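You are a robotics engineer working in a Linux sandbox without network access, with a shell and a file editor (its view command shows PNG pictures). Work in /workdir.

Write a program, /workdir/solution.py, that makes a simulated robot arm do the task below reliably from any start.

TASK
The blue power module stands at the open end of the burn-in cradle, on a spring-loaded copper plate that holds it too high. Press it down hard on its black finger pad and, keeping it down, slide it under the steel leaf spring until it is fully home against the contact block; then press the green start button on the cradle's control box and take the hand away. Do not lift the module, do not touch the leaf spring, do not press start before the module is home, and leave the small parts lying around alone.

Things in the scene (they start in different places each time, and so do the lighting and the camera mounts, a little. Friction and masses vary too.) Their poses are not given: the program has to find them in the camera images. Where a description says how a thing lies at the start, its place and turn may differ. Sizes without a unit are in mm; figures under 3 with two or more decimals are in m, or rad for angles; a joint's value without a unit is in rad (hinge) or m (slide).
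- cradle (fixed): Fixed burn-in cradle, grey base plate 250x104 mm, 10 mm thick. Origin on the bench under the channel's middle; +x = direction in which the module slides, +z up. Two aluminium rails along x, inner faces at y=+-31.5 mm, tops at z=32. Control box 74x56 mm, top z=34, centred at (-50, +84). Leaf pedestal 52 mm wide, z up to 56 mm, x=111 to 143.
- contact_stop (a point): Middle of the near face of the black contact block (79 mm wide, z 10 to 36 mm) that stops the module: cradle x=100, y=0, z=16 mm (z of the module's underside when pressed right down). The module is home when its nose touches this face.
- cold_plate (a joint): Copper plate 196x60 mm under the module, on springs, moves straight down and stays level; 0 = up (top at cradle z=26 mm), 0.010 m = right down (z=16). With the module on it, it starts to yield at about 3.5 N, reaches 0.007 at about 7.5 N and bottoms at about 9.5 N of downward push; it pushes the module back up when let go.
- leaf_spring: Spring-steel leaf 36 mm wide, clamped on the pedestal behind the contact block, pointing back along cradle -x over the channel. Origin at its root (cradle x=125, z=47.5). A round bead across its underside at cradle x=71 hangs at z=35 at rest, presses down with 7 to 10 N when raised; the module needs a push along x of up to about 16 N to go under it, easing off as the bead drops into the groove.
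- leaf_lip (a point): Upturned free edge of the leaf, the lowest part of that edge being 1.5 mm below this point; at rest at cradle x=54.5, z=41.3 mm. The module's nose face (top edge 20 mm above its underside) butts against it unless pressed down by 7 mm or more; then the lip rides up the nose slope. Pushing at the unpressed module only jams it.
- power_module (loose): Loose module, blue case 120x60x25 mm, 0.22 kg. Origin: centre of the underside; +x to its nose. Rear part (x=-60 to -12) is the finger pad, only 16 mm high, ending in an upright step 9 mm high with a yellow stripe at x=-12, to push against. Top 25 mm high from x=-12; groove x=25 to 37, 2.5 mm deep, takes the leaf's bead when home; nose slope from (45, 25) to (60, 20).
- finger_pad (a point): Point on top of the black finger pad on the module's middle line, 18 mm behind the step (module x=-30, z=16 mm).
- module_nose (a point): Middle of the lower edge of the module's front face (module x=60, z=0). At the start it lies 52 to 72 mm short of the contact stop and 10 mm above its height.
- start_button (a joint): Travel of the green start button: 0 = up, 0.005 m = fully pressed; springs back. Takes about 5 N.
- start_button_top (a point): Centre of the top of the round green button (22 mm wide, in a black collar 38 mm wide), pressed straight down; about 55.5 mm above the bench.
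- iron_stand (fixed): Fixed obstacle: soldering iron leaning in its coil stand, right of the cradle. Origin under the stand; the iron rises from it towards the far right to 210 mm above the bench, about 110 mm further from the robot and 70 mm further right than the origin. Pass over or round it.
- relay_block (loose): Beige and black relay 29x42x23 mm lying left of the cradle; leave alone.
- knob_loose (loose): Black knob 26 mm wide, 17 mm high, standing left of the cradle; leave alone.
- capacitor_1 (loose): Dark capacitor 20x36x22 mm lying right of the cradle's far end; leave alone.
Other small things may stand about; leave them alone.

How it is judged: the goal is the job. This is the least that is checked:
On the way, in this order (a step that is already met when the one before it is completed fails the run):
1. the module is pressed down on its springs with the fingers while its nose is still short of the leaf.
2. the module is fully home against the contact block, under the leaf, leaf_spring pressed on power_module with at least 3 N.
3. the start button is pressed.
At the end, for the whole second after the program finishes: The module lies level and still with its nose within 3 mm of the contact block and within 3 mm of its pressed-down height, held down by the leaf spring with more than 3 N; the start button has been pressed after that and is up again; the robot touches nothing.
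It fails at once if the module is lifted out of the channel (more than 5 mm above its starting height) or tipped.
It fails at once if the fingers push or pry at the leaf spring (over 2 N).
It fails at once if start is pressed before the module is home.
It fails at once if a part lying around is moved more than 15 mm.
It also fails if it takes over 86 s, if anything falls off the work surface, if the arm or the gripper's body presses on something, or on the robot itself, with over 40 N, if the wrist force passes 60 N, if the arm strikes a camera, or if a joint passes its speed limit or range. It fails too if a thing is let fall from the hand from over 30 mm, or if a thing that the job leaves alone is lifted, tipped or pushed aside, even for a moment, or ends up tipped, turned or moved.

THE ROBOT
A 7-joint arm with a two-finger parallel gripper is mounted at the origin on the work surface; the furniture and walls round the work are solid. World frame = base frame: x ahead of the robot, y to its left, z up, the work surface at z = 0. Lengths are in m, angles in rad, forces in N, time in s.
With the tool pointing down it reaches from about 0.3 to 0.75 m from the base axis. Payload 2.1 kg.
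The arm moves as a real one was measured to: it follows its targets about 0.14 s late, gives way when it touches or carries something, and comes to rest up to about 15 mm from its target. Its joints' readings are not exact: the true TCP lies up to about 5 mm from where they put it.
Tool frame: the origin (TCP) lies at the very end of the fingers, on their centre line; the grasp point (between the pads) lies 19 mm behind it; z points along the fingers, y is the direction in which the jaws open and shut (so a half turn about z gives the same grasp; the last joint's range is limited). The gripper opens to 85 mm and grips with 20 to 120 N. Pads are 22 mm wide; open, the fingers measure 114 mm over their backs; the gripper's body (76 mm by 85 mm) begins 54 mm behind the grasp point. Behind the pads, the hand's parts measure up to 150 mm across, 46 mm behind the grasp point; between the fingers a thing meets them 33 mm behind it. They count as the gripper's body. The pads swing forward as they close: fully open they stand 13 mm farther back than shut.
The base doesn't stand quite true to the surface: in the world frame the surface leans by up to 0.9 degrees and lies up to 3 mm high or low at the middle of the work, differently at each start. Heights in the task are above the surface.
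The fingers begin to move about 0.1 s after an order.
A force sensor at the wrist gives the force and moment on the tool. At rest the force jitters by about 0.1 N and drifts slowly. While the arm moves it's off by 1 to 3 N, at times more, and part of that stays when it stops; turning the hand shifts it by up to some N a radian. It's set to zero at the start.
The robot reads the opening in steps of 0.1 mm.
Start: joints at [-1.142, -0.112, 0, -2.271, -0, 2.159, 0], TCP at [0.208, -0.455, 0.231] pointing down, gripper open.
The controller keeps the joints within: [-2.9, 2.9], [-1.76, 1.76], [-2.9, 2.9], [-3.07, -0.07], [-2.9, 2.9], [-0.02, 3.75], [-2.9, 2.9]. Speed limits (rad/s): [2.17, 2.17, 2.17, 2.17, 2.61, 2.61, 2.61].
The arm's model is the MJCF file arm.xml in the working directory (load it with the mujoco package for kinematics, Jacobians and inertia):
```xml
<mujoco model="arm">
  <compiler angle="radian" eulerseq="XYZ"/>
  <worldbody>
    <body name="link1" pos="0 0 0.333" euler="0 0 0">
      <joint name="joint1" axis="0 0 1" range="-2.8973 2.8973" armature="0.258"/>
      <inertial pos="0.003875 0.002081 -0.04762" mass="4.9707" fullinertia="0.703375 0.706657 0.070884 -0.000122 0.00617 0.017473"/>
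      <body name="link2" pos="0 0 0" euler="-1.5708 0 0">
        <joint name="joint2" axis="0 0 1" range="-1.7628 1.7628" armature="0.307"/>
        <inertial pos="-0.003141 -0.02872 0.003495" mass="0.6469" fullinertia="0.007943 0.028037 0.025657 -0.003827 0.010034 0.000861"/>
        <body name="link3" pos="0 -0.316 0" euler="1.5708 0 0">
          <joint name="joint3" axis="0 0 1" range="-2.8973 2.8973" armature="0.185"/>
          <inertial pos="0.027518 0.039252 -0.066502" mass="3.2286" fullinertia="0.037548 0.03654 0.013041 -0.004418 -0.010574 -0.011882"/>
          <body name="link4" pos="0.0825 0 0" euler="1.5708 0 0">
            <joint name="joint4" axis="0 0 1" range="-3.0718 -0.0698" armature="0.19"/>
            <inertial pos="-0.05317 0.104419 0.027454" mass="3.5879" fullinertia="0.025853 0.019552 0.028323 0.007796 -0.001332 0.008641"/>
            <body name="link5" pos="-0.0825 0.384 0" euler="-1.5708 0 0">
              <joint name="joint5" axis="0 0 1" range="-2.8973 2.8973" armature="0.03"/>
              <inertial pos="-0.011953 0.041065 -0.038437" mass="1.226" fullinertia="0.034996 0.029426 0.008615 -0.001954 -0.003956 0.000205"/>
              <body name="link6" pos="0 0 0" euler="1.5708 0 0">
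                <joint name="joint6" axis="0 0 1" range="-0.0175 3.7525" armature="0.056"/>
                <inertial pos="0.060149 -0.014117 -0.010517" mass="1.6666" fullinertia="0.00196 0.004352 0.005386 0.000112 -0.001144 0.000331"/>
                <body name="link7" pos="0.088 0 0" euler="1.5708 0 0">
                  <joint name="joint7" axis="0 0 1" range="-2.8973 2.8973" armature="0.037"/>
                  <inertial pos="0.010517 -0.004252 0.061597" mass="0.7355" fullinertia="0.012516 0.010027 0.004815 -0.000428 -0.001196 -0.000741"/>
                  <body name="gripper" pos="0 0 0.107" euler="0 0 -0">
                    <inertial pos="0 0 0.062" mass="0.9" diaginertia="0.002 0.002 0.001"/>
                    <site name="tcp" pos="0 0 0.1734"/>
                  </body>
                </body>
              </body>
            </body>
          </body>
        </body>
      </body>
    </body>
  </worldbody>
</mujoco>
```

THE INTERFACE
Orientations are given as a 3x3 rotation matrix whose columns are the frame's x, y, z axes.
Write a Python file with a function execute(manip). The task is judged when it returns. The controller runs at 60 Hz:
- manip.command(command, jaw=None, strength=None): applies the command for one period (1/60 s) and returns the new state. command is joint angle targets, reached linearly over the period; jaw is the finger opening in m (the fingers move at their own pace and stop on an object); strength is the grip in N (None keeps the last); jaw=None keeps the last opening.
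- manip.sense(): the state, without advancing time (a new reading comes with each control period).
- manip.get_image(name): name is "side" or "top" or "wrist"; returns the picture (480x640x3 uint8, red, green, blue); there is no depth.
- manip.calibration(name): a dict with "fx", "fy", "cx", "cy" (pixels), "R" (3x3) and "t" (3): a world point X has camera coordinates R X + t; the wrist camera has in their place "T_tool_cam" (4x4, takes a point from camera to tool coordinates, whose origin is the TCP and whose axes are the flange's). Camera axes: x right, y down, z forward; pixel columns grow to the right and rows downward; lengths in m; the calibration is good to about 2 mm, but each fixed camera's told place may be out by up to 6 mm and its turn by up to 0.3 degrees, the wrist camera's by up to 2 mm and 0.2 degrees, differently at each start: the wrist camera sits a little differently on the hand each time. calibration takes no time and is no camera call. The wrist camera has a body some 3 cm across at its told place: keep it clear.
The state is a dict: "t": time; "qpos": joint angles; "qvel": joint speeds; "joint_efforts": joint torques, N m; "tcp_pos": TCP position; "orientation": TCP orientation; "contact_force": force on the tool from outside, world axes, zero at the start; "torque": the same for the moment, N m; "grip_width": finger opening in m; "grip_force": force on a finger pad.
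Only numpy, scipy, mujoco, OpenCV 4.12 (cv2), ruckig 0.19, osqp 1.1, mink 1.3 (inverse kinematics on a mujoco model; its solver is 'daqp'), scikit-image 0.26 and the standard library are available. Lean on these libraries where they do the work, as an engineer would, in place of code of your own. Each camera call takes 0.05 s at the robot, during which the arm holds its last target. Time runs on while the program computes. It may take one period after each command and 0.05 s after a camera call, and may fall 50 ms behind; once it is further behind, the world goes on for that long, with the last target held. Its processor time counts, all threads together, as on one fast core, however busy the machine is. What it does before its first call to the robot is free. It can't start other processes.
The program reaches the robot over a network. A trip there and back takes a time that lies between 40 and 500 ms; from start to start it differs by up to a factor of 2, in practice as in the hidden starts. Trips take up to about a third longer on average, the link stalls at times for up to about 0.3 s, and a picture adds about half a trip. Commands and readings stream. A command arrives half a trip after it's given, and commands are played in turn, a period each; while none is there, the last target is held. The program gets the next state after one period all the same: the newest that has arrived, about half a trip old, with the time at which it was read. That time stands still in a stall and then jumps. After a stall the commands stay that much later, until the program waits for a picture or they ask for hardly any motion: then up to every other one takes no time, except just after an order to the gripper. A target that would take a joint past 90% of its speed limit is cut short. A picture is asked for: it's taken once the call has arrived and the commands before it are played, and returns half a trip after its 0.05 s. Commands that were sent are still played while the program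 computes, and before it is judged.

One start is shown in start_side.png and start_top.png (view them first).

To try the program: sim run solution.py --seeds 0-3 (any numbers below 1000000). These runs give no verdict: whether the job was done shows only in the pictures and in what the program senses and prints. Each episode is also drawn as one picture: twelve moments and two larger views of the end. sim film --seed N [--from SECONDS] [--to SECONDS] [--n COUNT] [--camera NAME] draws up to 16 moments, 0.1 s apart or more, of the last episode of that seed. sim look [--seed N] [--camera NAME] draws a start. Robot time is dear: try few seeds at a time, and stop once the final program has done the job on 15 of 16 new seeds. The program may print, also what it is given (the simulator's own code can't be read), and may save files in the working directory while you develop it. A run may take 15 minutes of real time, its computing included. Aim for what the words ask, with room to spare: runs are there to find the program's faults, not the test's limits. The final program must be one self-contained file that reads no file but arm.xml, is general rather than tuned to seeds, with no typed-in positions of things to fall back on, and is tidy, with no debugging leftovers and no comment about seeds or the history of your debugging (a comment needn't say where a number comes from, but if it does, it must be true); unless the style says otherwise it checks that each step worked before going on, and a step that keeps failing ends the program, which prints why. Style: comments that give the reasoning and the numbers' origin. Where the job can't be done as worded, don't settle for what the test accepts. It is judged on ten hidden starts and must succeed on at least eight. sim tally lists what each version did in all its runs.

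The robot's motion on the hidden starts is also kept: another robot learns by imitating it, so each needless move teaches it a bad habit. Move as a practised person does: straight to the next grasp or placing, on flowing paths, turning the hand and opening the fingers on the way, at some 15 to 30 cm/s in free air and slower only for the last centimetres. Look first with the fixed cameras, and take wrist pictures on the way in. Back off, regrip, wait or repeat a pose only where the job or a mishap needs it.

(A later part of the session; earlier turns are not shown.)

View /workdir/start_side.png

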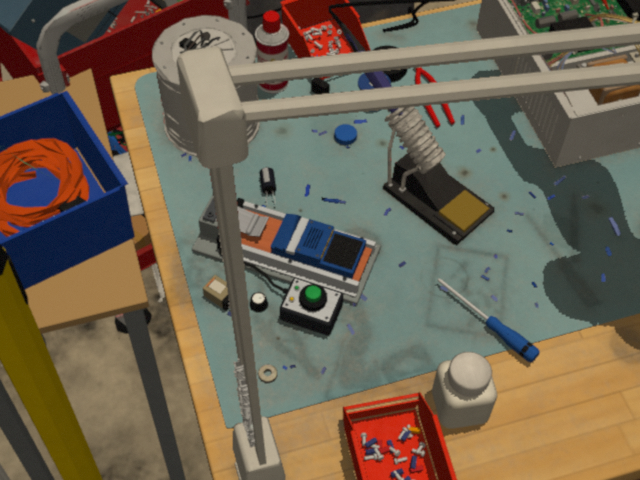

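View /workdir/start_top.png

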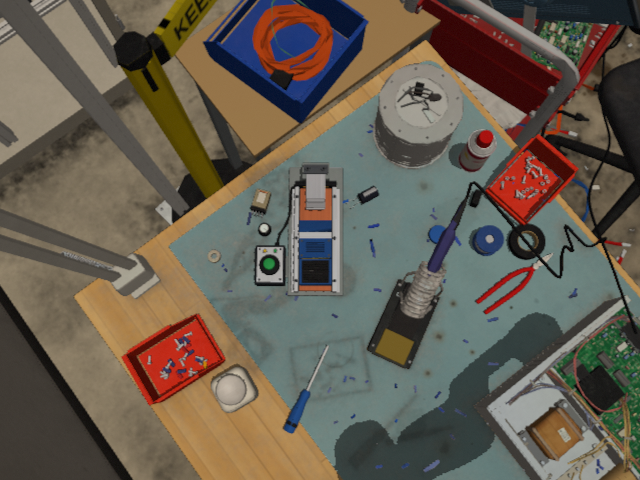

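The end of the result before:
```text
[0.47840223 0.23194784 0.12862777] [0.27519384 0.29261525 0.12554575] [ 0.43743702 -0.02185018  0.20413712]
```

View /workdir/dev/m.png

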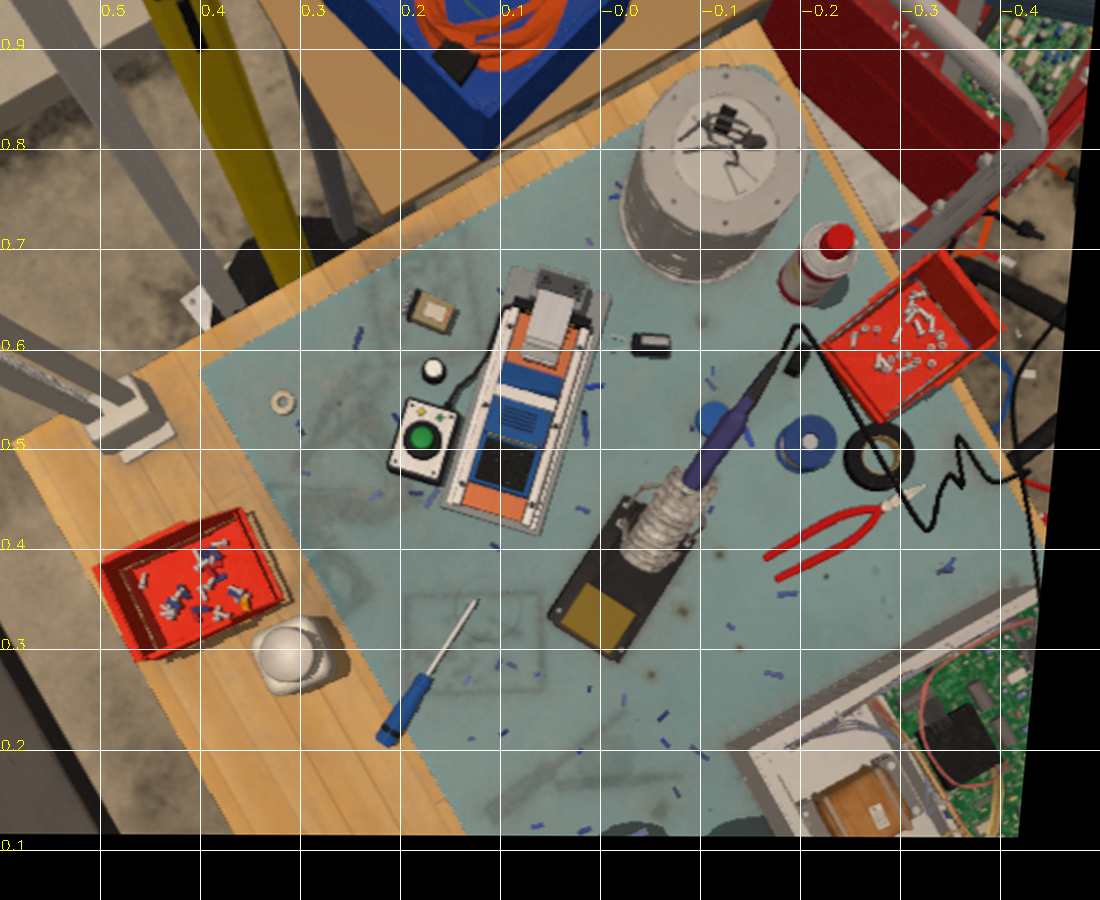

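```bash
cd /workdir; cat > dev/probe.py <<'E'
import numpy as np, pickle, os, cv2, mujoco, mink
from scipy.interpolate import CubicSpline
m=mujoco.MjModel.from_xml_path('/workdir/arm.xml' if os.path.exists('/workdir/arm.xml') else 'arm.xml')
def back(uv,c,z):
    o=-c['R'].T@c['t'];r=c['R'].T@np.array([(uv[0]-c['cx'])/c['fx'],(uv[1]-c['cy'])/c['fy'],1]);return o+r*(z-o[2])/r[2]
def execute(manip):
    L=[];pics=[]
    s=manip.sense();top=manip.get_image('top');c=manip.calibration('top')
    h=cv2.cvtColor(top,cv2.COLOR_RGB2HSV);roi=np.zeros(h.shape[:2],'u1');roi[140:340,220:380]=1
    g=cv2.inRange(h,(55,130,60),(80,255,255))*roi
    n,l,st,ce=cv2.connectedComponentsWithStats(g);b=back(ce[1+st[1:,4].argmax()],c,.0555)
    k=cv2.morphologyEx(cv2.inRange(h,(5,100,90),(22,255,255))*roi,cv2.MORPH_OPEN,np.ones((2,2)))
    bl=cv2.morphologyEx(cv2.inRange(h,(98,140,60),(115,255,255))*roi,cv2.MORPH_CLOSE,np.ones((9,9)))
    n,l,st,ce=cv2.connectedComponentsWithStats(bl);ys,xs=np.nonzero(l==1+st[1:,4].argmax())
    P=np.array([back(p,c,.047)[:2] for p in zip(xs,ys)]).astype('f4');(cx,cy),(w,hh),a=cv2.minAreaRect(P*1000)
    a=np.radians(a+(90 if hh>w else 0));a=(a+np.pi/2)%np.pi-np.pi/2
    print(b,cx,cy,w,hh,a)
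    ex=np.array([np.cos(a),np.sin(a),0]);pad=np.array([cx/1e3,cy/1e3,.042])-.032*ex
    cfg=mink.Configuration(m);cfg.update(s['qpos']);ft=mink.FrameTask('tcp','site',1,1);po=mink.PostureTask(m,np.array([0,0,.05,0,0,0,0]));po.set_target(np.zeros(7))
    def ik(p,y):
        R=np.array([[np.cos(y),np.sin(y),0],[np.sin(y),-np.cos(y),0],[0,0,-1]])
        ft.set_target(mink.SE3.from_rotation_and_translation(mink.SO3.from_matrix(R),p))
        for _ in range(2): cfg.integrate_inplace(mink.solve_ik(cfg,[ft,po],1,'daqp',1e-6),1)
        return cfg.q.copy()
    def go(q):
        s=manip.command(q,jaw=0.0);L.append((q,s));return s
    cur=[s['tcp_pos'],np.arctan2(s['orientation'][1,0],s['orientation'][0,0])]
    def move(pts,y,T):
        pts=np.array([cur[0]]+pts);d=np.r_[0,np.cumsum(np.linalg.norm(np.diff(pts,axis=0),axis=1))];sp=CubicSpline(d/d[-1],pts)
        for u in np.linspace(0,1,int(T*60))[1:]:
            u=u**3*(10-15*u+6*u*u);go(ik(sp(u),cur[1]+(y-cur[1])*u))
        cur[:]=[pts[-1],y]
    def hold(T):
        for _ in range(int(T*60)):go(cfg.q.copy())
    def pic():
        im=manip.get_image('wrist');pics.append((im,manip.sense(),len(L)))
    up=np.array([0,0,1.])
    move([np.array([.33,-.15,.27]),pad+.2*up-[.03,.05,0],pad+.1*up],a,3.5);hold(.8);pic()
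    move([pad+.05*up],a,1);hold(.8);pic()
    move([pad+.1*up+.08*ex],a,1.5);hold(.8);pic()
    move([b+.05*up],a,1.5);hold(.8);pic();sd=manip.get_image('side')
    move([pad+.04*up],a,1.5);hold(.5)
    move([pad-.03*up],a,4);hold(1);pic()
    move([pad+.08*up],a,2);hold(.5)
    k=0
    while os.path.exists(f'/workdir/dev/p{k}.pkl'): k+=1
    pickle.dump(dict(L=L,pics=pics,top=top,ctop=c,cw=manip.calibration('wrist'),side=sd,cside=manip.calibration('side'),pad=pad,b=b,a=a),open(f'/workdir/dev/p{k}.pkl','wb'))
E
sim run dev/probe.py --seeds 0; python -c "
import pickle,cv2,numpy as np
d=pickle.load(open('dev/p0.pkl','rb'));I=[p[0] for p in d['pics']]+[d['side']]
cv2.imwrite('dev/m.png',np.vstack([np.hstack(I[:3]),np.hstack(I[3:])])[...,::-1])
import matplotlib"
```

View /workdir/dev/m.png

```text
seed 0: ran (27.29 s)
  peaks (forces smoothed over 0.04 s; joint_speed as a share of its limit): {'wrist_N': 18.38, 'joint_speed': 0.53}
  printed:
    [0.50295724 0.17627711 0.0555    ] 511.8314208984375 86.31010437011719 58.80885314941406 119.89089965820312 -0.29155901455829447
seed 0 drawn, picture: /workdir/pics/film_3_0.png
1 run
Traceback (most recent call last):
  File "<string>", line 5, in <module>
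    import matplotlib
ModuleNotFoundError: No module named 'matplotlib'
```

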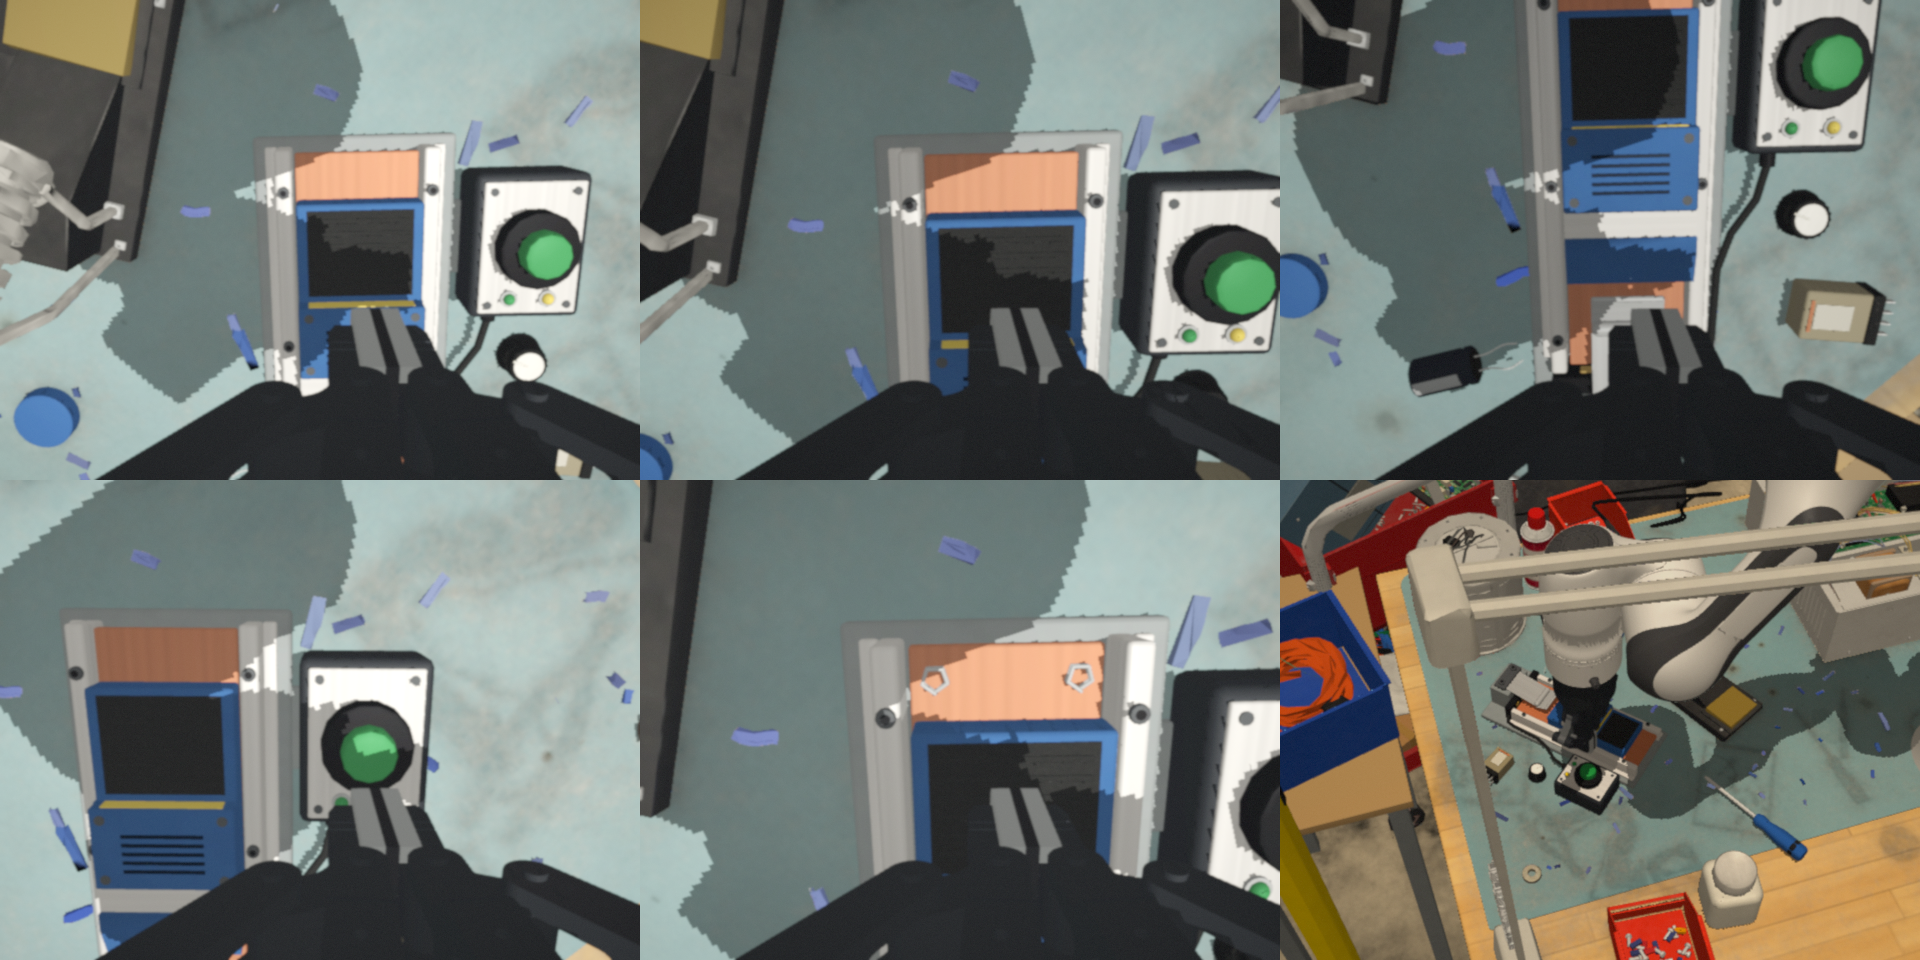

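```bash
cd /workdir; cat > dev/an.py <<'E'
import pickle,numpy as np,mujoco
np.set_printoptions(precision=3,suppress=True,linewidth=200)
m=mujoco.MjModel.from_xml_path('arm.xml');D=mujoco.MjData(m)
def fk(q):
    D.qpos[:]=q;mujoco.mj_forward(m,D);return D.site_xpos[0].copy(),D.site_xmat[0].reshape(3,3).copy()
d=pickle.load(open('dev/p0.pkl','rb'));L=d['L']
print(d['pad'],[p[2] for p in d['pics']],[p[1]['t'] for p in d['pics']])
for i in range(0,len(L),12):
    q,s=L[i];p,R=fk(q);fk(s['qpos'])
    print(i,'%.2f'%s['t'],p*1e3//1,((s['tcp_pos']-p)*1e3).round(1),((s['qpos']-q)*1e3).round(0),s['contact_force'].round(1),(s['joint_efforts']-D.qfrc_bias).round(1))
print(np.round(np.diff([s['t'] for q,s in L[:260]])*60,1))
E
python dev/an.py
```

```text
[0.481 0.096 0.042] [257, 364, 501, 638, 1056] [5.675, 8.2083, 11.4083, 14.3, 23.0417]
0 0.55 [ 207. -455.  230.] [-0. -0. -0.] [-0.  1.  0.  1.  0. -1. -0.] [-0.  -0.2 -0.1] [-0.1  0.1 -0.1  0.1  0.   0.  -0.1]
12 0.72 [ 207. -454.  230.] [ 0.  -1.   0.3] [-1.  3.  0.  4.  0. -2.  1.] [ 0.  -0.1 -0. ] [-0.1  0.1 -0.1  0.1  0.   0.  -0.1]
24 0.90 [ 208. -449.  229.] [-0.1 -6.7  1.9] [-6. 16.  0. 23.  0. -8.  6.] [ 0.  -0.   0.1] [-0.1  0.1 -0.1  0.1  0.   0.  -0.1]
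36 1.09 [ 209. -435.  226.] [ -1.2 -20.3   4.6] [-20.  48.   0.  65.   0. -19.  16.] [0.1 0.1 0.1] [-0.1  0.2 -0.1  0.   0.   0.  -0.1]
48 1.32 [ 213. -411.  224.] [ -5.3 -44.5   6.5] [-50. 105.   0. 131.   0. -28.  24.] [-0.1 -0.1  0. ] [ 0.1  0.   0.1 -0.2 -0.   0.  -0.1]
60 1.56 [ 223. -373.  225.] [-15.6 -79.1   2.1] [-110.  191.    1.  208.    0.  -23.   19.] [-0.7 -0.   0.2] [ 0.8 -1.4  0.5 -0.4 -0.1  0.3 -0.3]
72 1.72 [ 242. -322.  233.] [ -33.1 -123.9  -10.5] [-208.  303.    2.  276.    0.    8.  -20.] [0.1 0.5 0. ] [ 0.8 -3.3  0.5 -0.4 -0.1  0.5 -0.4]
84 1.98 [ 271. -259.  246.] [ -55.8 -164.   -30.4] [-341.  378.    3.  275.    0.   73. -113.] [-0.5 -1.4 -0.2] [ 1.1 -3.9  0.7 -0.1 -0.   0.5 -0.4]
96 2.17 [ 308. -188.  262.] [ -83.4 -204.4  -45. ] [-507.  374.    4.  211.    0.  132. -241.] [-1.7 -0.6 -0.7] [ 1.5 -3.7  0.9 -0.2  0.1  0.  -0.1]
108 2.29 [ 350. -115.  275.] [-114.  -250.2  -53.9] [-684.  296.    5.  114.    0.  159. -377.] [-0.3  0.   0.4] [ 1.5 -3.5  0.9 -0.   0.3 -0.5  0.5]
120 2.46 [391. -49. 277.] [-134.6 -270.2  -47.9] [-776.  118.    8.  -23.    0.  119. -447.] [-2.1 -0.5 -1. ] [ 1.7 -3.   0.8  0.3  0.4 -0.5  0.5]
132 2.77 [425.   5. 266.] [-114.5 -211.5   -9.5] [-609. -155.   15. -151.    0.  -16. -327.] [-0.4  0.7 -2.3] [ 0.7 -0.7 -0.1 -0.1  0.4 -0.4  0.4]
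144 2.96 [451.  45. 242.] [-105.6 -180.4   25.7] [-485. -298.   16. -189.    0. -106. -214.] [-2.9  0.3  1.1] [-0.2 -0.1 -0.5  1.6  0.4 -0.4  0.4]
156 3.17 [467.  70. 211.] [ -90.  -131.2   64.9] [-321. -375.   16. -171.    0. -189.  -88.] [-3.8  0.2 -0.6] [-0.8  2.6 -1.1  1.3  0.3  0.5  0.4]
168 3.32 [475.  85. 180.] [ -76.9 -101.7   95.1] [-231. -396.   16. -127.    0. -252.  -19.] [-1.9 -2.1  0.5] [-0.7  2.7 -1.3  0.5  0.3  0.5  0.4]
180 3.49 [479.  92. 157.] [-54.3 -69.  103.5] [-149. -346.   16.  -72.    0. -259.   22.] [-2.8  0.9 -0.2] [-0.3  1.1 -1.2  0.6  0.3  0.4  0.4]
192 3.74 [480.  94. 145.] [-27.4 -33.3  76.3] [ -74. -218.   16.  -24.    0. -191.   34.] [-3.5 -1.1 -0.1] [ 0.1 -0.7 -1.1  1.1  0.1  0.5  0.1]
204 3.88 [481.  95. 142.] [-18.3 -20.1  55.3] [ -49. -153.   16.  -14.    0. -142.   36.] [-2.7 -0.6 -0.4] [ 0.2 -1.  -1.   1.4 -0.   0.5 -0.2]
216 4.17 [481.  95. 142.] [-9.5 -5.6 16.1] [-23. -53.  16. -12.   0. -49.  27.] [-3.9 -1.5 -0.1] [ 0.5 -1.2 -0.9  1.6 -0.1  0.6 -0.4]
228 4.28 [481.  95. 142.] [-7.9 -3.6  7.2] [-20. -30.  16. -12.   0. -28.  21.] [-3.9 -0.8 -0.4] [ 0.6 -1.1 -0.8  1.6 -0.1  0.6 -0.4]
240 4.47 [481.  95. 142.] [-6.6 -2.3 -1. ] [-17. -10.  16. -12.   0.  -9.  14.] [-3.8 -0.4 -0.6] [ 0.8 -0.8 -0.7  1.5 -0.1  0.6 -0.4]
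252 4.73 [481.  95. 142.] [-6.2 -2.1 -2. ] [-17.  -7.  16. -12.   0.  -6.  12.] [-4.  -1.1  0.2] [ 0.8 -0.4 -0.6  1.3 -0.1  0.6 -0.4]
264 5.81 [481.  95. 140.] [-6.2 -2.1 -1. ] [-17.  -9.  16. -12.   0.  -8.  12.] [-4.  -0.7  0. ] [ 0.8 -0.4 -0.6  1.4 -0.1  0.6 -0.4]
276 5.97 [481.  95. 131.] [-6.2 -2.1  8.9] [-17. -28.  16.  -5.   0. -34.  12.] [-4.2 -1.1  0.3] [ 0.8 -0.4 -0.7  1.3 -0.1  0.6 -0.4]
288 6.21 [481.  95. 113.] [-6.2 -2.1 26.9] [-17. -65.  16.   6.   0. -82.  12.] [-4.2 -1.   0.1] [ 0.8 -0.3 -0.6  1.3 -0.1  0.6 -0.4]
300 6.32 [481.  95.  97.] [-6.1 -2.1 42.6] [ -17.  -99.   16.   13.    0. -122.   12.] [-4.1 -1.1  0.1] [ 0.8 -0.2 -0.6  1.2 -0.1  0.6 -0.4]
312 6.60 [481.  95.  92.] [-5.3 -1.9 47.2] [ -17. -108.   16.   15.    0. -131.   12.] [-4.4 -1.2  0.4] [ 0.8  1.2 -0.6 -0.1 -0.1  0.5 -0.4]
324 6.72 [481.  95.  92.] [-3.8 -1.6 43. ] [ -17.  -97.   16.   15.    0. -118.   12.] [-3.6 -1.   1.1] [ 0.8  1.6 -0.6 -1.  -0.1  0.5 -0.4]
336 6.97 [481.  95.  92.] [-2.  -1.1 21.9] [-17. -50.  16.   9.   0. -65.  12.] [-4.1 -1.1  0.3] [ 0.8  0.1 -0.7 -0.3 -0.2  0.5 -0.4]
348 7.18 [481.  95.  92.] [-2.  -0.9  3.4] [-17.  -7.  16.   6.   0. -25.  12.] [-4.4 -0.5  0.1] [ 0.8 -1.2 -0.7  0.3 -0.2  0.6 -0.4]
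360 7.38 [481.  95.  92.] [-2.  -0.9 -1.6] [-17.   5.  16.   6.   0. -14.  12.] [-3.7 -1.  -0.3] [ 0.8 -0.7 -0.7  0.2 -0.2  0.6 -0.4]
372 8.28 [481.  95.  92.] [-2.5 -0.6 -2. ] [-17.   5.  16.   3.   0. -12.  12.] [-4.  -1.  -0.1] [ 0.8 -0.6 -0.7  0.1 -0.2  0.6 -0.4]
384 8.60 [488.  93.  96.] [-8.7  1.2 -6. ] [-10.  -0.  16. -17.   0.   4.  18.] [-4.  -1.   0.1] [ 0.8 -0.6 -0.7  0.2 -0.2  0.6 -0.4]
396 8.82 [501.  89. 105.] [-22.4   5.3 -15. ] [  2. -13.  16. -65.   0.  39.  31.] [-4.1 -0.9 -0.2] [ 0.8 -0.6 -0.7  0.2 -0.2  0.6 -0.4]
408 8.93 [520.  83. 117.] [-40.9  10.9 -27.1] [  19.  -32.   16. -131.    0.   86.   48.] [-4.2 -1.  -0.1] [ 0.6 -0.8 -0.8  0.5 -0.2  0.6 -0.4]
420 9.22 [538.  78. 129.] [-55.4  15.5 -36.6] [  34.  -54.   12. -193.    0.  133.   58.] [-4.9 -1.6 -0.9] [-0.5 -0.9 -1.1  2.  -0.1 -0.1 -0.4]
432 9.42 [551.  74. 138.] [-56.9  17.4 -36. ] [  45.  -72.    5. -217.    0.  153.   60.] [-4.4 -1.   0.2] [-1.1  0.1 -0.9  1.6 -0.1 -0.4 -0.4]
444 9.57 [557.  72. 141.] [-52.8  16.5 -30.8] [  44.  -77.    2. -207.    0.  140.   55.] [-3.7 -1.2  0.2] [-1.1  0.6 -1.   1.1 -0.1 -0.4 -0.4]
456 9.79 [557.  72. 142.] [-39.3  12.  -21.4] [  31.  -65.    1. -160.    0.  107.   42.] [-4.9 -0.5 -0.2] [-1.2  0.1 -1.   1.8 -0.1 -0.4 -0.4]
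468 10.01 [557.  72. 142.] [-22.2   6.7 -10.5] [ 17. -44.   1. -96.   0.  64.  28.] [-4.6 -0.1 -1. ] [-0.8  0.3 -0.7  1.  -0.1 -0.5 -0.4]
480 10.22 [557.  72. 142.] [-8.9  2.7 -2.9] [  6. -24.   1. -46.   0.  34.  18.] [-4.5 -0.8  0.1] [-0.6  0.3 -0.5  0.7 -0.1 -0.5 -0.4]
492 10.38 [557.  72. 142.] [-4.4  1.9 -1.4] [  3. -15.   1. -28.   0.  24.  15.] [-3.9 -1.2  0.1] [-0.7  0.  -0.6  1.  -0.1 -0.5 -0.4]
504 11.47 [557.  72. 141.] [-3.5  1.9 -2.2] [  3. -10.   1. -23.   0.  22.  15.] [-4.3 -0.8 -0.1] [-0.8 -0.1 -0.7  1.4 -0.1 -0.4 -0.4]
516 11.63 [555.  77. 140.] [-1.1 -2.6 -0.6] [ -5.  -8.   1. -16.   0.  17.   7.] [-4.3 -1.   0.2] [-0.8 -0.1 -0.7  1.4 -0.1 -0.4 -0.4]
528 11.88 [547.  91. 135.] [  6.5 -17.    4.5] [-33.  -3.   1.   7.   0.  -1. -21.] [-4.2 -0.9 -0.1] [-0.8 -0.1 -0.7  1.4 -0.1 -0.4 -0.4]
540 12.07 [535. 114. 127.] [ 18.8 -40.1  12.6] [-78.   3.   1.  41.   0. -28. -66.] [-3.9 -1.1  0. ] [-0.6 -0.  -0.5  1.3 -0.1 -0.4 -0.4]
552 12.24 [521. 140. 118.] [ 32.4 -66.   21.6] [-130.    5.    1.   72.    0.  -57. -119.] [-4.1 -0.8 -0.1] [ 0.8  0.2  0.5  0.7 -0.1 -0.4 -0.3]
564 12.46 [510. 161. 110.] [ 42.1 -82.1  27.3] [-165.    6.    1.   92.    0.  -80. -163.] [-4.4 -1.1  0.7] [ 2.2  0.3  1.6 -0.8  0.2 -0.1  0.4]
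576 12.66 [504. 173. 106.] [ 38.9 -75.8  25.5] [-154.    5.    1.   89.    0.  -92. -166.] [-4.1 -1.3  0.4] [ 0.4 -0.3  0.3 -0.3  0.2  0.6  0.4]
588 12.82 [502. 176. 105.] [ 32.  -61.3  20.4] [-127.    4.    1.   74.    0.  -81. -139.] [-4.1 -1.4  0.1] [ 1.5 -0.2  1.2 -0.7  0.2  0.5  0.4]
600 12.98 [502. 176. 105.] [ 21.9 -41.4  13.1] [ -87.    4.    1.   52.    0.  -60. -100.] [-4.1 -1.9  0.5] [ 0.7 -0.4  0.6 -0.3  0.2  0.6  0.4]
612 13.27 [502. 176. 105.] [  5.1 -11.1   2.9] [-24.   4.   2.  19.   0. -28. -39.] [-5.1  0.1 -0.3] [-0.3 -0.4 -0.3 -0.   0.2  0.6  0.4]
624 13.45 [502. 176. 105.] [ 0.4 -3.5  0.3] [ -8.   4.   2.  11.   0. -20. -23.] [-4.6 -0.2  0.5] [-0.  -0.4 -0.2 -0.1  0.2  0.6  0.4]
636 13.66 [502. 176. 105.] [-0.  -2.9 -0.1] [ -7.   4.   2.  10.   0. -18. -22.] [-4.1 -1.1 -0. ] [ 0.3 -0.3  0.  -0.3  0.2  0.6  0.4]
648 15.28 [502. 175. 105.] [ 0.3 -1.6  0.3] [ -5.   5.   2.  12.   0. -19. -20.] [-4.1 -0.9  0. ] [ 0.4 -0.3  0.  -0.3  0.2  0.6  0.4]
660 15.49 [500. 167. 102.] [2.5 6.2 2.6] [  8.  12.   2.  29.   0. -30.  -7.] [-4.2 -1.  -0.1] [ 0.4 -0.3  0.  -0.3  0.2  0.6  0.4]
672 15.63 [496. 151.  98.] [ 6.7 21.8  7.1] [ 34.  24.   2.  62.   0. -50.  19.] [-4.1 -1.  -0. ] [ 0.4 -0.3  0.  -0.3  0.2  0.6  0.4]
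684 15.91 [490. 131.  92.] [11.8 41.7 12.6] [ 68.  38.   2. 100.   0. -75.  54.] [-4.1 -0.6 -0. ] [-0.5 -0.3 -0.6 -0.6  0.2  0.5  0.3]
696 16.14 [485. 112.  87.] [14.9 56.6 14.4] [ 97.  49.   1. 123.   0. -87.  87.] [-3.7 -0.5 -0.1] [-1.3 -1.  -1.1 -0.5  0.   0.5 -0.1]
708 16.32 [482. 100.  83.] [16.9 61.7 13.9] [108.  55.   0. 131.   0. -91. 110.] [-3.8 -0.4  0.1] [-1.4 -1.5 -1.2 -0.7 -0.1  0.5 -0.4]
720 16.53 [481.  95.  82.] [15.6 49.5  7.2] [ 88.  57.  -0. 112.   0. -72.  97.] [-4.5  0.1  0.6] [-1.3 -2.7 -1.1 -0.6 -0.1  0.5 -0.4]
732 16.73 [481.  95.  81.] [11.9 28.5 -1.4] [ 51.  55.  -1.  81.   0. -46.  61.] [-3.9 -0.   0.1] [-0.5 -3.2 -0.4 -0.2 -0.1  0.6 -0.4]
744 16.92 [481.  95.  81.] [ 7.9 12.7 -6. ] [ 23.  48.  -1.  54.   0. -27.  33.] [-4.  -1.3 -0.6] [-0.2 -2.9 -0.2 -0.2 -0.1  0.6 -0.4]
756 17.13 [481.  95.  81.] [ 4.5  3.5 -7.9] [  6.  39.  -1.  35.   0. -15.  17.] [-4.1 -0.9  0.6] [-0.3 -2.7 -0.2 -0.2 -0.1  0.6 -0.4]
768 17.34 [481.  95.  81.] [ 3.4  2.4 -7.8] [  4.  36.  -1.  30.   0. -13.  15.] [-4.  -0.8 -0. ] [-0.6 -2.6 -0.4 -0.4 -0.1  0.6 -0.4]
780 17.53 [481.  95.  81.] [ 3.4  2.4 -7.1] [  4.  34.  -1.  30.   0. -15.  15.] [-4.  -0.9 -0.3] [-0.6 -2.7 -0.4 -0.5 -0.1  0.6 -0.4]
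792 17.71 [481.  95.  80.] [ 3.4  2.4 -5.9] [  4.  31.  -1.  30.   0. -18.  15.] [-4.2 -1.1 -0.2] [-0.6 -2.7 -0.4 -0.5 -0.1  0.6 -0.4]
804 17.89 [481.  95.  77.] [ 3.4  2.4 -3.6] [  4.  26.  -1.  31.   0. -23.  15.] [-4.2 -0.8 -0. ] [-0.6 -2.6 -0.4 -0.5 -0.1  0.6 -0.4]
816 18.12 [481.  95.  74.] [ 3.4  2.4 -0.5] [  4.  19.  -1.  31.   0. -31.  15.] [-4.1 -0.8 -0. ] [-0.6 -2.5 -0.4 -0.5 -0.1  0.6 -0.4]
828 18.34 [481.  95.  70.] [3.2 2.4 3.4] [  4.   9.  -1.  31.   0. -40.  15.] [-4.  -1.1  0. ] [-0.6 -2.3 -0.4 -0.5 -0.1  0.6 -0.4]
840 18.51 [481.  95.  65.] [2.9 2.3 8.1] [  4.  -4.  -1.  29.   0. -51.  15.] [-4.1 -0.8  0.1] [-0.6 -1.9 -0.4 -0.6 -0.1  0.6 -0.4]
852 18.65 [481.  95.  59.] [ 2.4  2.2 13.2] [  4. -18.  -1.  27.   0. -62.  15.] [-4.1 -0.7 -0.3] [-0.6 -1.6 -0.4 -0.5 -0.1  0.6 -0.4]
864 18.93 [481.  95.  53.] [ 1.   1.9 17.6] [  4. -33.  -1.  20.   0. -68.  15.] [-3.8 -0.8 -0.2] [-0.6 -0.5 -0.4 -0.5 -0.1  0.6 -0.4]
876 19.09 [481.  95.  46.] [-0.   1.7 22.8] [  4. -50.  -1.  14.   0. -77.  15.] [-4.1 -1.3 -0.2] [-0.6  0.2 -0.4 -0.5 -0.1  0.6 -0.4]
888 19.30 [481.  95.  40.] [-1.2  1.5 26.4] [  4. -63.  -1.   7.   0. -81.  15.] [-4.6 -0.9  0.2] [-0.6  0.6 -0.4 -0.6 -0.1  0.5 -0.4]
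900 19.52 [481.  95.  33.] [-1.6  1.4 26.3] [  4. -65.  -1.   4.   0. -79.  15.] [-4.  -1.3  0.2] [-0.6  0.4 -0.4 -0.5 -0.1  0.6 -0.4]
912 19.73 [481.  95.  28.] [-1.6  1.4 25.2] [  4. -63.  -1.   3.   0. -76.  15.] [-4.5 -0.8  0.2] [-0.6  0.2 -0.4 -0.5 -0.1  0.5 -0.4]
924 19.94 [481.  95.  23.] [-1.7  1.4 22.9] [  4. -58.  -1.   2.   0. -70.  15.] [-5.2 -0.9  3.1] [-0.6  0.4 -0.4 -0.5 -0.1  0.5 -0.4]
936 20.14 [481.  95.  19.] [-1.7  1.4 25.3] [  4. -65.  -1.   0.   0. -75.  15.] [-6.2 -0.6  5.4] [-0.6  2.4 -0.4 -1.3 -0.1  0.7 -0.4]
948 20.28 [481.  95.  15.] [-1.7  1.4 27. ] [  4. -70.  -1.  -2.   0. -76.  15.] [-6.6 -0.3  6.5] [-0.6  2.9 -0.4 -1.4 -0.1  0.6 -0.4]
960 20.52 [481.  95.  13.] [-1.5  1.4 25.1] [  4. -66.  -1.  -4.   0. -68.  15.] [-7.3 -0.6  8.5] [-0.6  3.4 -0.4 -1.7 -0.1  0.6 -0.4]
972 20.72 [481.  95.  12.] [-1.3  1.5 23.7] [  4. -62.  -1.  -4.   0. -63.  15.] [-7.5 -0.7  9.7] [-0.6  4.1 -0.4 -2.  -0.1  0.6 -0.4]
984 20.94 [481.  95.  12.] [-0.9  1.5 24.1] [  4. -63.  -1.  -5.   0. -61.  15.] [-8.7 -1.2 13.8] [-0.6  5.4 -0.4 -2.5 -0.1  0.6 -0.4]
996 21.13 [481.  95.  11.] [-0.7  1.6 24.1] [  4. -63.  -1.  -6.   0. -60.  15.] [-9.  -0.9 15.2] [-0.6  6.  -0.4 -2.8 -0.1  0.6 -0.4]
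1008 21.34 [481.  95.  11.] [-0.7  1.6 24.1] [  4. -63.  -1.  -6.   0. -59.  15.] [-9.7 -1.1 16.8] [-0.6  6.4 -0.4 -2.9 -0.1  0.7 -0.4]
1020 21.52 [481.  95.  11.] [-0.7  1.6 24. ] [  4. -63.  -1.  -6.   0. -59.  15.] [-9.9 -1.1 17.7] [-0.6  6.5 -0.4 -3.  -0.1  0.7 -0.4]
1032 21.71 [481.  95.  11.] [-0.7  1.6 24. ] [  4. -63.  -1.  -6.   0. -59.  15.] [-10.   -1.   17.4] [-0.6  6.6 -0.4 -3.  -0.1  0.7 -0.4]
1044 21.93 [481.  95.  11.] [-0.7  1.6 24. ] [  4. -63.  -1.  -6.   0. -59.  15.] [-10.   -1.   17.7] [-0.6  6.6 -0.4 -3.  -0.1  0.7 -0.4]
1056 23.04 [481.  95.  12.] [-0.7  1.6 24. ] [  4. -63.  -1.  -6.   0. -59.  15.] [-9.8 -0.9 17.6] [-0.6  6.6 -0.4 -3.  -0.1  0.7 -0.4]
1068 23.23 [481.  95.  13.] [-0.7  1.6 22.8] [  4. -60.  -1.  -6.   0. -56.  15.] [-10.   -1.1  17.7] [-0.6  6.6 -0.4 -3.  -0.1  0.7 -0.4]
1080 23.45 [481.  95.  19.] [-0.7  1.6 16.8] [  4. -44.  -1.  -4.   0. -42.  15.] [-10.   -1.   17.5] [-0.6  6.6 -0.4 -3.  -0.1  0.7 -0.4]
1092 23.64 [481.  95.  31.] [-0.7  1.6  4.5] [  4. -12.  -1.  -1.   0. -12.  15.] [-10.   -1.1  17.6] [-0.6  6.5 -0.4 -3.  -0.1  0.7 -0.4]
1104 23.84 [481.  95.  49.] [ -0.7   1.6 -13.1] [ 4. 33. -1.  1.  0. 31. 15.] [-10.   -1.   17.7] [-0.6  6.3 -0.4 -2.9 -0.1  0.6 -0.4]
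1116 24.06 [481.  95.  69.] [ -0.7   1.6 -33.6] [ 4. 83. -1. -0.  0. 82. 15.] [-10.   -1.   17.5] [-0.6  4.6 -0.4 -2.2 -0.1  0.5 -0.4]
1128 24.06 [481.  95.  89.] [ -0.7   1.6 -53.6] [  4. 129.  -1.  -5.   0. 133.  15.] [-10.   -1.   17.5] [-0.6  4.6 -0.4 -2.2 -0.1  0.5 -0.4]
1140 24.44 [481.  95. 106.] [  0.5   1.8 -66.9] [  4. 159.  -1. -11.   0. 173.  15.] [-7.3 -2.2  7.1] [-0.6 -0.6 -0.4  0.2 -0.1 -0.3 -0.4]
1152 24.62 [481.  95. 116.] [  0.9   1.7 -72.1] [  4. 168.  -1. -16.   0. 188.  14.] [-5.1 -1.8  4.1] [-0.6 -1.5 -0.3  0.6 -0.1 -0.4 -0.4]
1164 24.88 [481.  95. 121.] [  1.2   1.8 -65.5] [  4. 152.  -1. -14.   0. 166.  14.] [-4.3 -0.5 -0.5] [-0.5 -3.9 -0.3  1.7 -0.1 -0.4 -0.4]
1176 25.07 [481.  95. 122.] [  2.7   2.1 -46.5] [  4. 110.  -1.  -7.   0. 116.  14.] [-3.3 -1.  -0.3] [-0.5 -2.7 -0.3  1.  -0.1 -0.4 -0.4]
1188 25.25 [481.  95. 122.] [  2.9   2.1 -29. ] [ 4. 69. -1. -4.  0. 74. 14.] [-3.1 -2.3  0.5] [-0.5 -1.9 -0.3  0.8 -0.1 -0.5 -0.4]
1200 25.40 [481.  95. 122.] [  2.3   2.  -18.1] [ 4. 44. -1. -2.  0. 49. 14.] [-4.3 -0.7  0.3] [-0.5 -1.8 -0.3  0.9 -0.1 -0.4 -0.4]
[ 1.   1.   1.   0.   0.5  1.   1.   1.   1.   1.   1.   1.   1.   1.   1.   1.   0.5  0.   1.   1.   1.   1.   1.   1.   1.   1.   1.   1.   1.   1.   0.5  1.   1.   1.   1.   1.   1.   1.   1.
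  1.   1.   1.   3.   1.   1.   1.   1.   1.   1.   1.   1.   1.   3.   1.   1.   1.   1.   1.   1.   1.   1.   1.   0.5  0.   0.   1.   1.   1.   1.   1.   1.   1.   1.   1.   1.   1.   1.   4.5
  1.   1.   1.   1.   1.   1.   1.   0.5  1.   1.   1.   1.   1.   1.   1.   1.   1.   1.   1.   1.   0.   0.   0.   0.   0.5  1.   1.   1.   1.   1.   1.   1.   1.   1.   1.   1.   0.5  0.   0.5
  1.   1.   1.   1.   1.   1.   1.   1.   1.   1.   1.   8.   1.   1.   1.   1.   0.5  0.5  1.   1.   1.   1.   1.   1.   1.   1.   1.   1.   1.   1.5  1.   1.   1.   1.   1.   1.   1.   1.   1.
  1.   1.   0.   0.   0.   1.   1.   1.   1.   1.   1.   1.   1.   1.   1.   1.   1.   0.   0.5  1.   1.   1.   1.   1.   1.   1.   1.   1.   1.   1.   4.   1.   1.   1.   1.   1.   1.   1.   1.
  0.5  0.   0.   0.   1.   1.   1.   1.   1.   1.   1.   1.   1.   1.   1.   1.   6.5  1.   1.   1.   1.   1.   1.   0.   0.   0.   0.   0.   0.5  1.   1.   1.   1.   1.   1.   1.   1.   1.   1.
  1.   0.5  1.   1.   1.   1.   1.   1.   1.   1.   1.   1.   1.   4.5  1.   1.   1.   1.   1.   1.   1.   1.  53.5  1.   1. ]
```

```bash
cd /workdir; cat > dev/an2.py <<'E'
import pickle,numpy as np,mujoco
np.set_printoptions(precision=2,suppress=True,linewidth=200)
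m=mujoco.MjModel.from_xml_path('arm.xml');D=mujoco.MjData(m)
def jac(q,off):
    D.qpos[:]=q;mujoco.mj_forward(m,D);J=np.zeros((6,7));mujoco.mj_jac(m,D,J[:3],J[3:],D.site_xpos[0]-off*D.site_xmat[0].reshape(3,3)[:,2],8);return J
d=pickle.load(open('dev/p0.pkl','rb'));L=d['L']
for kx in (400,750):
 for off in (.1734,0):
  print(kx,off)
  for i in (257,366,503,642,780,1044):
    q,s=L[i];J=jac(s['qpos'],off);K=J.T@np.diag([kx]*3+[15]*3)@J+np.diag([40,30,50,25,35,25,10])
    F=np.r_[s['contact_force']-L[800][1]['contact_force'],0,0,0]*(i>900)
    print(i,K@(q-s['qpos'])+jac(s['qpos'],0).T@F, s['joint_efforts']-D.qfrc_bias, s['torque'])
E
python dev/an2.py
```

```text
400 0.1734
257 [ 1.05 -0.38 -0.42  1.41 -0.14  0.57 -0.32] [ 0.82 -0.35 -0.65  1.34 -0.14  0.56 -0.39] [-0.08  0.13  0.03]
366 [ 1.03 -0.65 -0.44  0.25 -0.18  0.57 -0.32] [ 0.78 -0.62 -0.68  0.16 -0.19  0.56 -0.38] [-0.09  0.12  0.03]
503 [-0.48 -0.08 -0.4   1.43 -0.13 -0.42 -0.31] [-0.78 -0.07 -0.66  1.38 -0.13 -0.43 -0.39] [-0.08  0.17  0.03]
642 [ 0.59 -0.3   0.25 -0.24  0.18  0.58  0.46] [ 0.35 -0.31  0.02 -0.31  0.18  0.56  0.39] [-0.07  0.13  0.03]
780 [-0.36 -2.53 -0.14 -0.47 -0.13  0.59 -0.32] [-0.61 -2.66 -0.38 -0.47 -0.12  0.55 -0.38] [-0.09  0.1   0.04]
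1044 [ 0.14 -0.52  0.41 -0.23 -0.08  0.66 -0.31] [-0.62  6.56 -0.38 -2.99 -0.13  0.66 -0.39] [-0.11  1.82  0.02]
400 0
257 [ 1.05 -0.83 -0.41  2.11 -0.1   1.1  -0.32] [ 0.82 -0.35 -0.65  1.34 -0.14  0.56 -0.39] [-0.08  0.13  0.03]
366 [ 0.97 -0.85 -0.49  0.72 -0.16  0.8  -0.32] [ 0.78 -0.62 -0.68  0.16 -0.19  0.56 -0.38] [-0.09  0.12  0.03]
503 [-0.49 -0.29 -0.44  1.45 -0.25 -0.26 -0.31] [-0.78 -0.07 -0.66  1.38 -0.13 -0.43 -0.39] [-0.08  0.17  0.03]
642 [ 0.58 -0.4   0.27  0.12  0.3   0.74  0.46] [ 0.35 -0.31  0.02 -0.31  0.18  0.56  0.39] [-0.07  0.13  0.03]
780 [-0.35 -2.36 -0.15 -0.25 -0.2   0.46 -0.32] [-0.61 -2.66 -0.38 -0.47 -0.12  0.55 -0.38] [-0.09  0.1   0.04]
1044 [ 0.15 -0.61  0.39 -0.12 -0.13  0.74 -0.31] [-0.62  6.56 -0.38 -2.99 -0.13  0.66 -0.39] [-0.11  1.82  0.02]
750 0.1734
257 [ 1.19 -0.75 -0.28  2.24 -0.14  0.81 -0.32] [ 0.82 -0.35 -0.65  1.34 -0.14  0.56 -0.39] [-0.08  0.13  0.03]
366 [ 1.16 -0.92 -0.31  0.43 -0.18  0.61 -0.32] [ 0.78 -0.62 -0.68  0.16 -0.19  0.56 -0.38] [-0.09  0.12  0.03]
503 [-0.94 -0.54 -0.85  2.29 -0.14 -0.17 -0.31] [-0.78 -0.07 -0.66  1.38 -0.13 -0.43 -0.39] [-0.08  0.17  0.03]
642 [ 1.1  -0.28  0.75 -0.39  0.19  0.53  0.46] [ 0.35 -0.31  0.02 -0.31  0.18  0.56  0.39] [-0.07  0.13  0.03]
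780 [-0.66 -3.59 -0.45 -0.48 -0.12  0.55 -0.32] [-0.61 -2.66 -0.38 -0.47 -0.12  0.55 -0.38] [-0.09  0.1   0.04]
1044 [-0.15  3.56  0.1  -2.92 -0.06 -0.05 -0.31] [-0.62  6.56 -0.38 -2.99 -0.13  0.66 -0.39] [-0.11  1.82  0.02]
750 0
257 [ 1.2  -1.61 -0.27  3.55 -0.06  1.8  -0.32] [ 0.82 -0.35 -0.65  1.34 -0.14  0.56 -0.39] [-0.08  0.13  0.03]
366 [ 1.04 -1.28 -0.42  1.3  -0.15  1.04 -0.32] [ 0.78 -0.62 -0.68  0.16 -0.19  0.56 -0.38] [-0.09  0.12  0.03]
503 [-0.96 -0.94 -0.92  2.33 -0.36  0.13 -0.31] [-0.78 -0.07 -0.66  1.38 -0.13 -0.43 -0.39] [-0.08  0.17  0.03]
642 [ 1.07 -0.47  0.78  0.29  0.41  0.82  0.46] [ 0.35 -0.31  0.02 -0.31  0.18  0.56  0.39] [-0.07  0.13  0.03]
780 [-0.64 -3.27 -0.47 -0.06 -0.25  0.3  -0.32] [-0.61 -2.66 -0.38 -0.47 -0.12  0.55 -0.38] [-0.09  0.1   0.04]
1044 [-0.14  3.4   0.06 -2.72 -0.16  0.11 -0.31] [-0.62  6.56 -0.38 -2.99 -0.13  0.66 -0.39] [-0.11  1.82  0.02]
```

```bash
cd /workdir; cat > dev/an3.py <<'E'
import pickle,numpy as np,mujoco,sys
from scipy.signal import savgol_filter
np.set_printoptions(precision=2,suppress=True,linewidth=200)
m=mujoco.MjModel.from_xml_path('arm.xml');D=mujoco.MjData(m)
def jac(q,off):
    D.qpos[:]=q;mujoco.mj_forward(m,D);J=np.zeros((6,7));mujoco.mj_jac(m,D,J[:3],J[3:],D.site_xpos[0]-off*D.site_xmat[0].reshape(3,3)[:,2],8);return J
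d=pickle.load(open('dev/p0.pkl','rb'));L=d['L']
t,ix=np.unique([s['t'] for q,s in L],return_index=True)
g=lambda k:np.array([L[i][1][k] for i in ix])
T=np.arange(t[0],t[-1],1/60);I=lambda A:np.stack([np.interp(T,t,a) for a in A.T],1)
q=I(g('qpos'));v=I(g('qvel'));e=I(g('joint_efforts'));F=I(g('contact_force'))
vs=savgol_filter(q,9,2,1,1/60,axis=0);a=savgol_filter(v,11,2,1,1/60,axis=0);e=savgol_filter(e,7,2,axis=0)
r=[]
for i in range(len(T)):
    D.qpos[:]=q[i];D.qvel[:]=vs[i];D.qacc[:]=a[i];mujoco.mj_inverse(m,D);r.append(e[i]-D.qfrc_inverse)
r=np.array(r);ok=(F[:,2]<2)&(np.abs(T[:,None]-t).min(1)<.02)
bins=[-1,-.5,-.25,-.12,-.06,-.03,-.01,-.003,.003,.01,.03,.06,.12,.25,.5,1.5]
for lo,hi in zip(bins,bins[1:]):
    print('%6.3f %6.3f'%(lo,hi),'  '.join('%5.2f±%.2f(%3d)'%(r[k,j].mean(),r[k,j].std(),k.sum()) if (k:=ok&(vs[:,j]>lo)&(vs[:,j]<=hi)).sum()>2 else ' '*15 for j in range(7)))
# which command is being played
Q=np.array([x[0] for x in L]);D.qvel[:]=0
for i in list(range(10,255,8))+list(range(390,480,8)):
    s=L[i][1];J=jac(s['qpos'],.1734);K=J.T@np.diag([400]*3+[15]*3)@J+np.diag([40,30,50,25,35,25,10]);B=J.T@np.diag([37]*3+[2]*3)@J+np.diag([4,6,5,5,3,2,1])
    gr=D.qfrc_bias.copy();tau=s['joint_efforts']-gr+[.25,0,.25,.05,0,0,.07]
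    u=np.arange(max(0,i-70),i,.25);Qu=np.stack([np.interp(u,np.arange(len(Q)),x) for x in Q.T],1)
    R=(Qu-s['qpos'])@K-B@s['qvel']-tau;k=np.linalg.norm(R,axis=1).argmin();print(i,i-u[k],'%.2f'%(s['t']-u[k]/60),R[k])
E
python dev/an3.py
```

```text
-1.000 -0.500                  -2.51±0.04( 21)                                                                                     
-0.500 -0.250                  -2.49±0.05( 25)                   -0.11±0.02( 40)                   -0.43±0.00( 23)                 
-0.250 -0.120 -0.85±0.02( 30)  -2.64±0.05( 47)                   -0.33±0.13( 56)                   -0.43±0.01( 90)  -0.39±0.00( 27)
-0.120 -0.060 -0.87±0.09( 39)  -2.53±0.21( 17)                   -0.33±0.13( 70)                   -0.44±0.01( 25)  -0.39±0.00( 36)
-0.060 -0.030 -0.95±0.05( 38)  -2.64±0.25( 27)  -0.82±0.06( 14)  -0.37±0.17( 57)                   -0.44±0.01( 10)  -0.39±0.00( 76)
-0.030 -0.010 -0.93±0.04( 17)  -2.65±0.32( 21)  -0.88±0.03( 14)  -0.42±0.14( 73)                   -0.42±0.02(  9)  -0.39±0.00( 44)
-0.010 -0.003 -0.86±0.05( 11)  -2.69±0.14( 11)  -0.79±0.06( 32)  -0.40±0.19( 46)                   -0.37±0.07(  8)  -0.38±0.02( 23)
-0.003  0.003 -0.04±0.63(551)  -0.74±0.89(476)  -0.37±0.39(792)   0.38±0.73(383)  -0.03±0.16(928)   0.25±0.38(353)  -0.25±0.25(581)
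 0.003  0.010  0.68±0.17( 14)   0.02±0.22( 22)   0.15±0.03( 53)   1.24±0.16( 23)                    0.55±0.03( 42)   0.33±0.07(  5)
 0.010  0.030  0.73±0.19( 19)   0.07±0.13( 38)   0.15±0.03( 23)   1.28±0.16( 30)                    0.56±0.01( 61)   0.37±0.03( 10)
 0.030  0.060  0.67±0.22( 18)   0.15±0.08( 38)                    1.28±0.17( 28)                    0.56±0.01( 71)   0.40±0.00(  9)
 0.060  0.120  0.67±0.24( 27)   0.20±0.15( 86)                    1.46±0.16( 23)                    0.56±0.01(115)   0.40±0.01( 15)
 0.120  0.250  0.69±0.22( 66)   0.18±0.06( 45)                    1.38±0.20( 61)                    0.56±0.01( 80)   0.39±0.01( 47)
 0.250  0.500  0.56±0.23( 37)   0.16±0.10( 26)                    1.46±0.15( 38)                    0.55±0.01( 41)   0.40±0.01( 28)
 0.500  1.500  0.48±0.12( 61)   0.11±0.06( 28)                                                                       0.40±0.00( 27)
10 10.0 0.69 [-0.15 -0.09 -0.16 -0.18 -0.01 -0.    0.01]
18 18.0 0.80 [-0.18 -0.06 -0.17 -0.2  -0.01 -0.   -0.01]
26 21.25 0.85 [-0.14 -0.14 -0.17 -0.15 -0.    0.04 -0.  ]
34 30.5 1.00 [-0.16 -0.15 -0.17 -0.16  0.01  0.02  0.01]
42 35.5 1.08 [-0.14 -0.21 -0.14 -0.12 -0.01 -0.02  0.01]
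50 33.25 1.08 [-0.16 -0.2  -0.16 -0.16  0.   -0.02 -0.  ]
58 31.75 1.09 [-0.15 -0.23 -0.17 -0.12  0.01 -0.01  0.02]
66 34.25 1.09 [-0.08 -0.29 -0.14 -0.09 -0.    0.02 -0.01]
74 34.25 1.09 [-0.08 -0.19 -0.19 -0.23 -0.    0.    0.02]
82 31.5 1.10 [-0.1  -0.14 -0.3  -0.21  0.01 -0.    0.03]
90 32.0 1.10 [-0.05 -0.14 -0.31 -0.24 -0.02  0.01  0.01]
98 32.0 1.10 [-0.03 -0.14 -0.4  -0.25  0.02  0.02  0.04]
106 36.5 1.10 [ 0.1  -0.16 -0.34 -0.28 -0.    0.01  0.03]
114 36.5 1.10 [ 0.25 -0.17 -0.38 -0.25  0.   -0.01  0.02]
122 38.5 1.10 [ 0.38 -0.13 -0.38 -0.25 -0.02 -0.05  0.02]
130 31.75 1.10 [ 0.17 -0.03 -0.69 -0.29 -0.05 -0.06  0.02]
138 32.75 1.10 [ 0.32 -0.18 -0.61 -0.15 -0.06 -0.04  0.01]
146 32.75 1.10 [ 0.34 -0.14 -0.55 -0.14 -0.05 -0.07  0.01]
154 32.25 1.10 [ 0.27 -0.2  -0.48 -0.06 -0.03 -0.06  0.03]
162 35.25 1.10 [ 0.22 -0.25 -0.45  0.03 -0.04 -0.05  0.04]
170 35.0 1.10 [ 0.37 -0.05 -0.2   0.08  0.01  0.02  0.01]
178 36.5 1.10 [ 0.31 -0.11 -0.14  0.12 -0.    0.06  0.01]
186 36.5 1.10 [ 0.21 -0.1  -0.1   0.13 -0.    0.08  0.02]
194 33.25 1.10 [ 0.18  0.05 -0.03  0.06  0.01  0.15 -0.  ]
202 36.75 1.10 [ 0.17  0.   -0.01  0.08 -0.01  0.16 -0.01]
210 36.75 1.10 [ 0.07  0.04 -0.04 -0.01 -0.01  0.13 -0.  ]
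218 31.5 1.10 [-0.04  0.02 -0.05  0.04  0.    0.06  0.01]
226 37.0 1.10 [ 0.01 -0.02 -0.02  0.03  0.01  0.06  0.01]
234 36.75 1.10 [ 0.05 -0.    0.04  0.02  0.    0.04  0.  ]
242 38.0 1.11 [-0.04  0.02 -0.05 -0.   -0.    0.    0.01]
250 42.0 1.23 [-0.06  0.01 -0.05 -0.02  0.01  0.    0.02]
390 70.0 3.40 [-0.   -0.03 -0.    0.04 -0.    0.01 -0.  ]
398 30.5 2.69 [ 0.06 -0.    0.05  0.04 -0.02 -0.   -0.01]
406 34.75 2.71 [ 0.   -0.01 -0.02 -0.01 -0.    0.02 -0.  ]
414 29.0 2.71 [ 0.03  0.02  0.02  0.   -0.    0.   -0.01]
422 29.75 2.71 [-0.03  0.03 -0.1  -0.05  0.01  0.01  0.02]
430 32.75 2.76 [ 0.05  0.03 -0.01 -0.04  0.01 -0.02  0.01]
438 35.75 2.76 [-0.06 -0.01 -0.11  0.02  0.01 -0.    0.04]
446 39.25 2.82 [-0.01  0.05  0.01 -0.02  0.01 -0.05  0.01]
454 39.75 2.85 [ 0.02  0.02  0.05 -0.01 -0.01 -0.03  0.01]
462 38.75 2.85 [ 0.01  0.04  0.07  0.03  0.01 -0.05  0.  ]
470 37.75 2.86 [ 0.09  0.01  0.12  0.03  0.   -0.01  0.01]
478 38.0 2.87 [ 0.05 -0.01  0.06  0.02  0.01  0.01  0.01]
```

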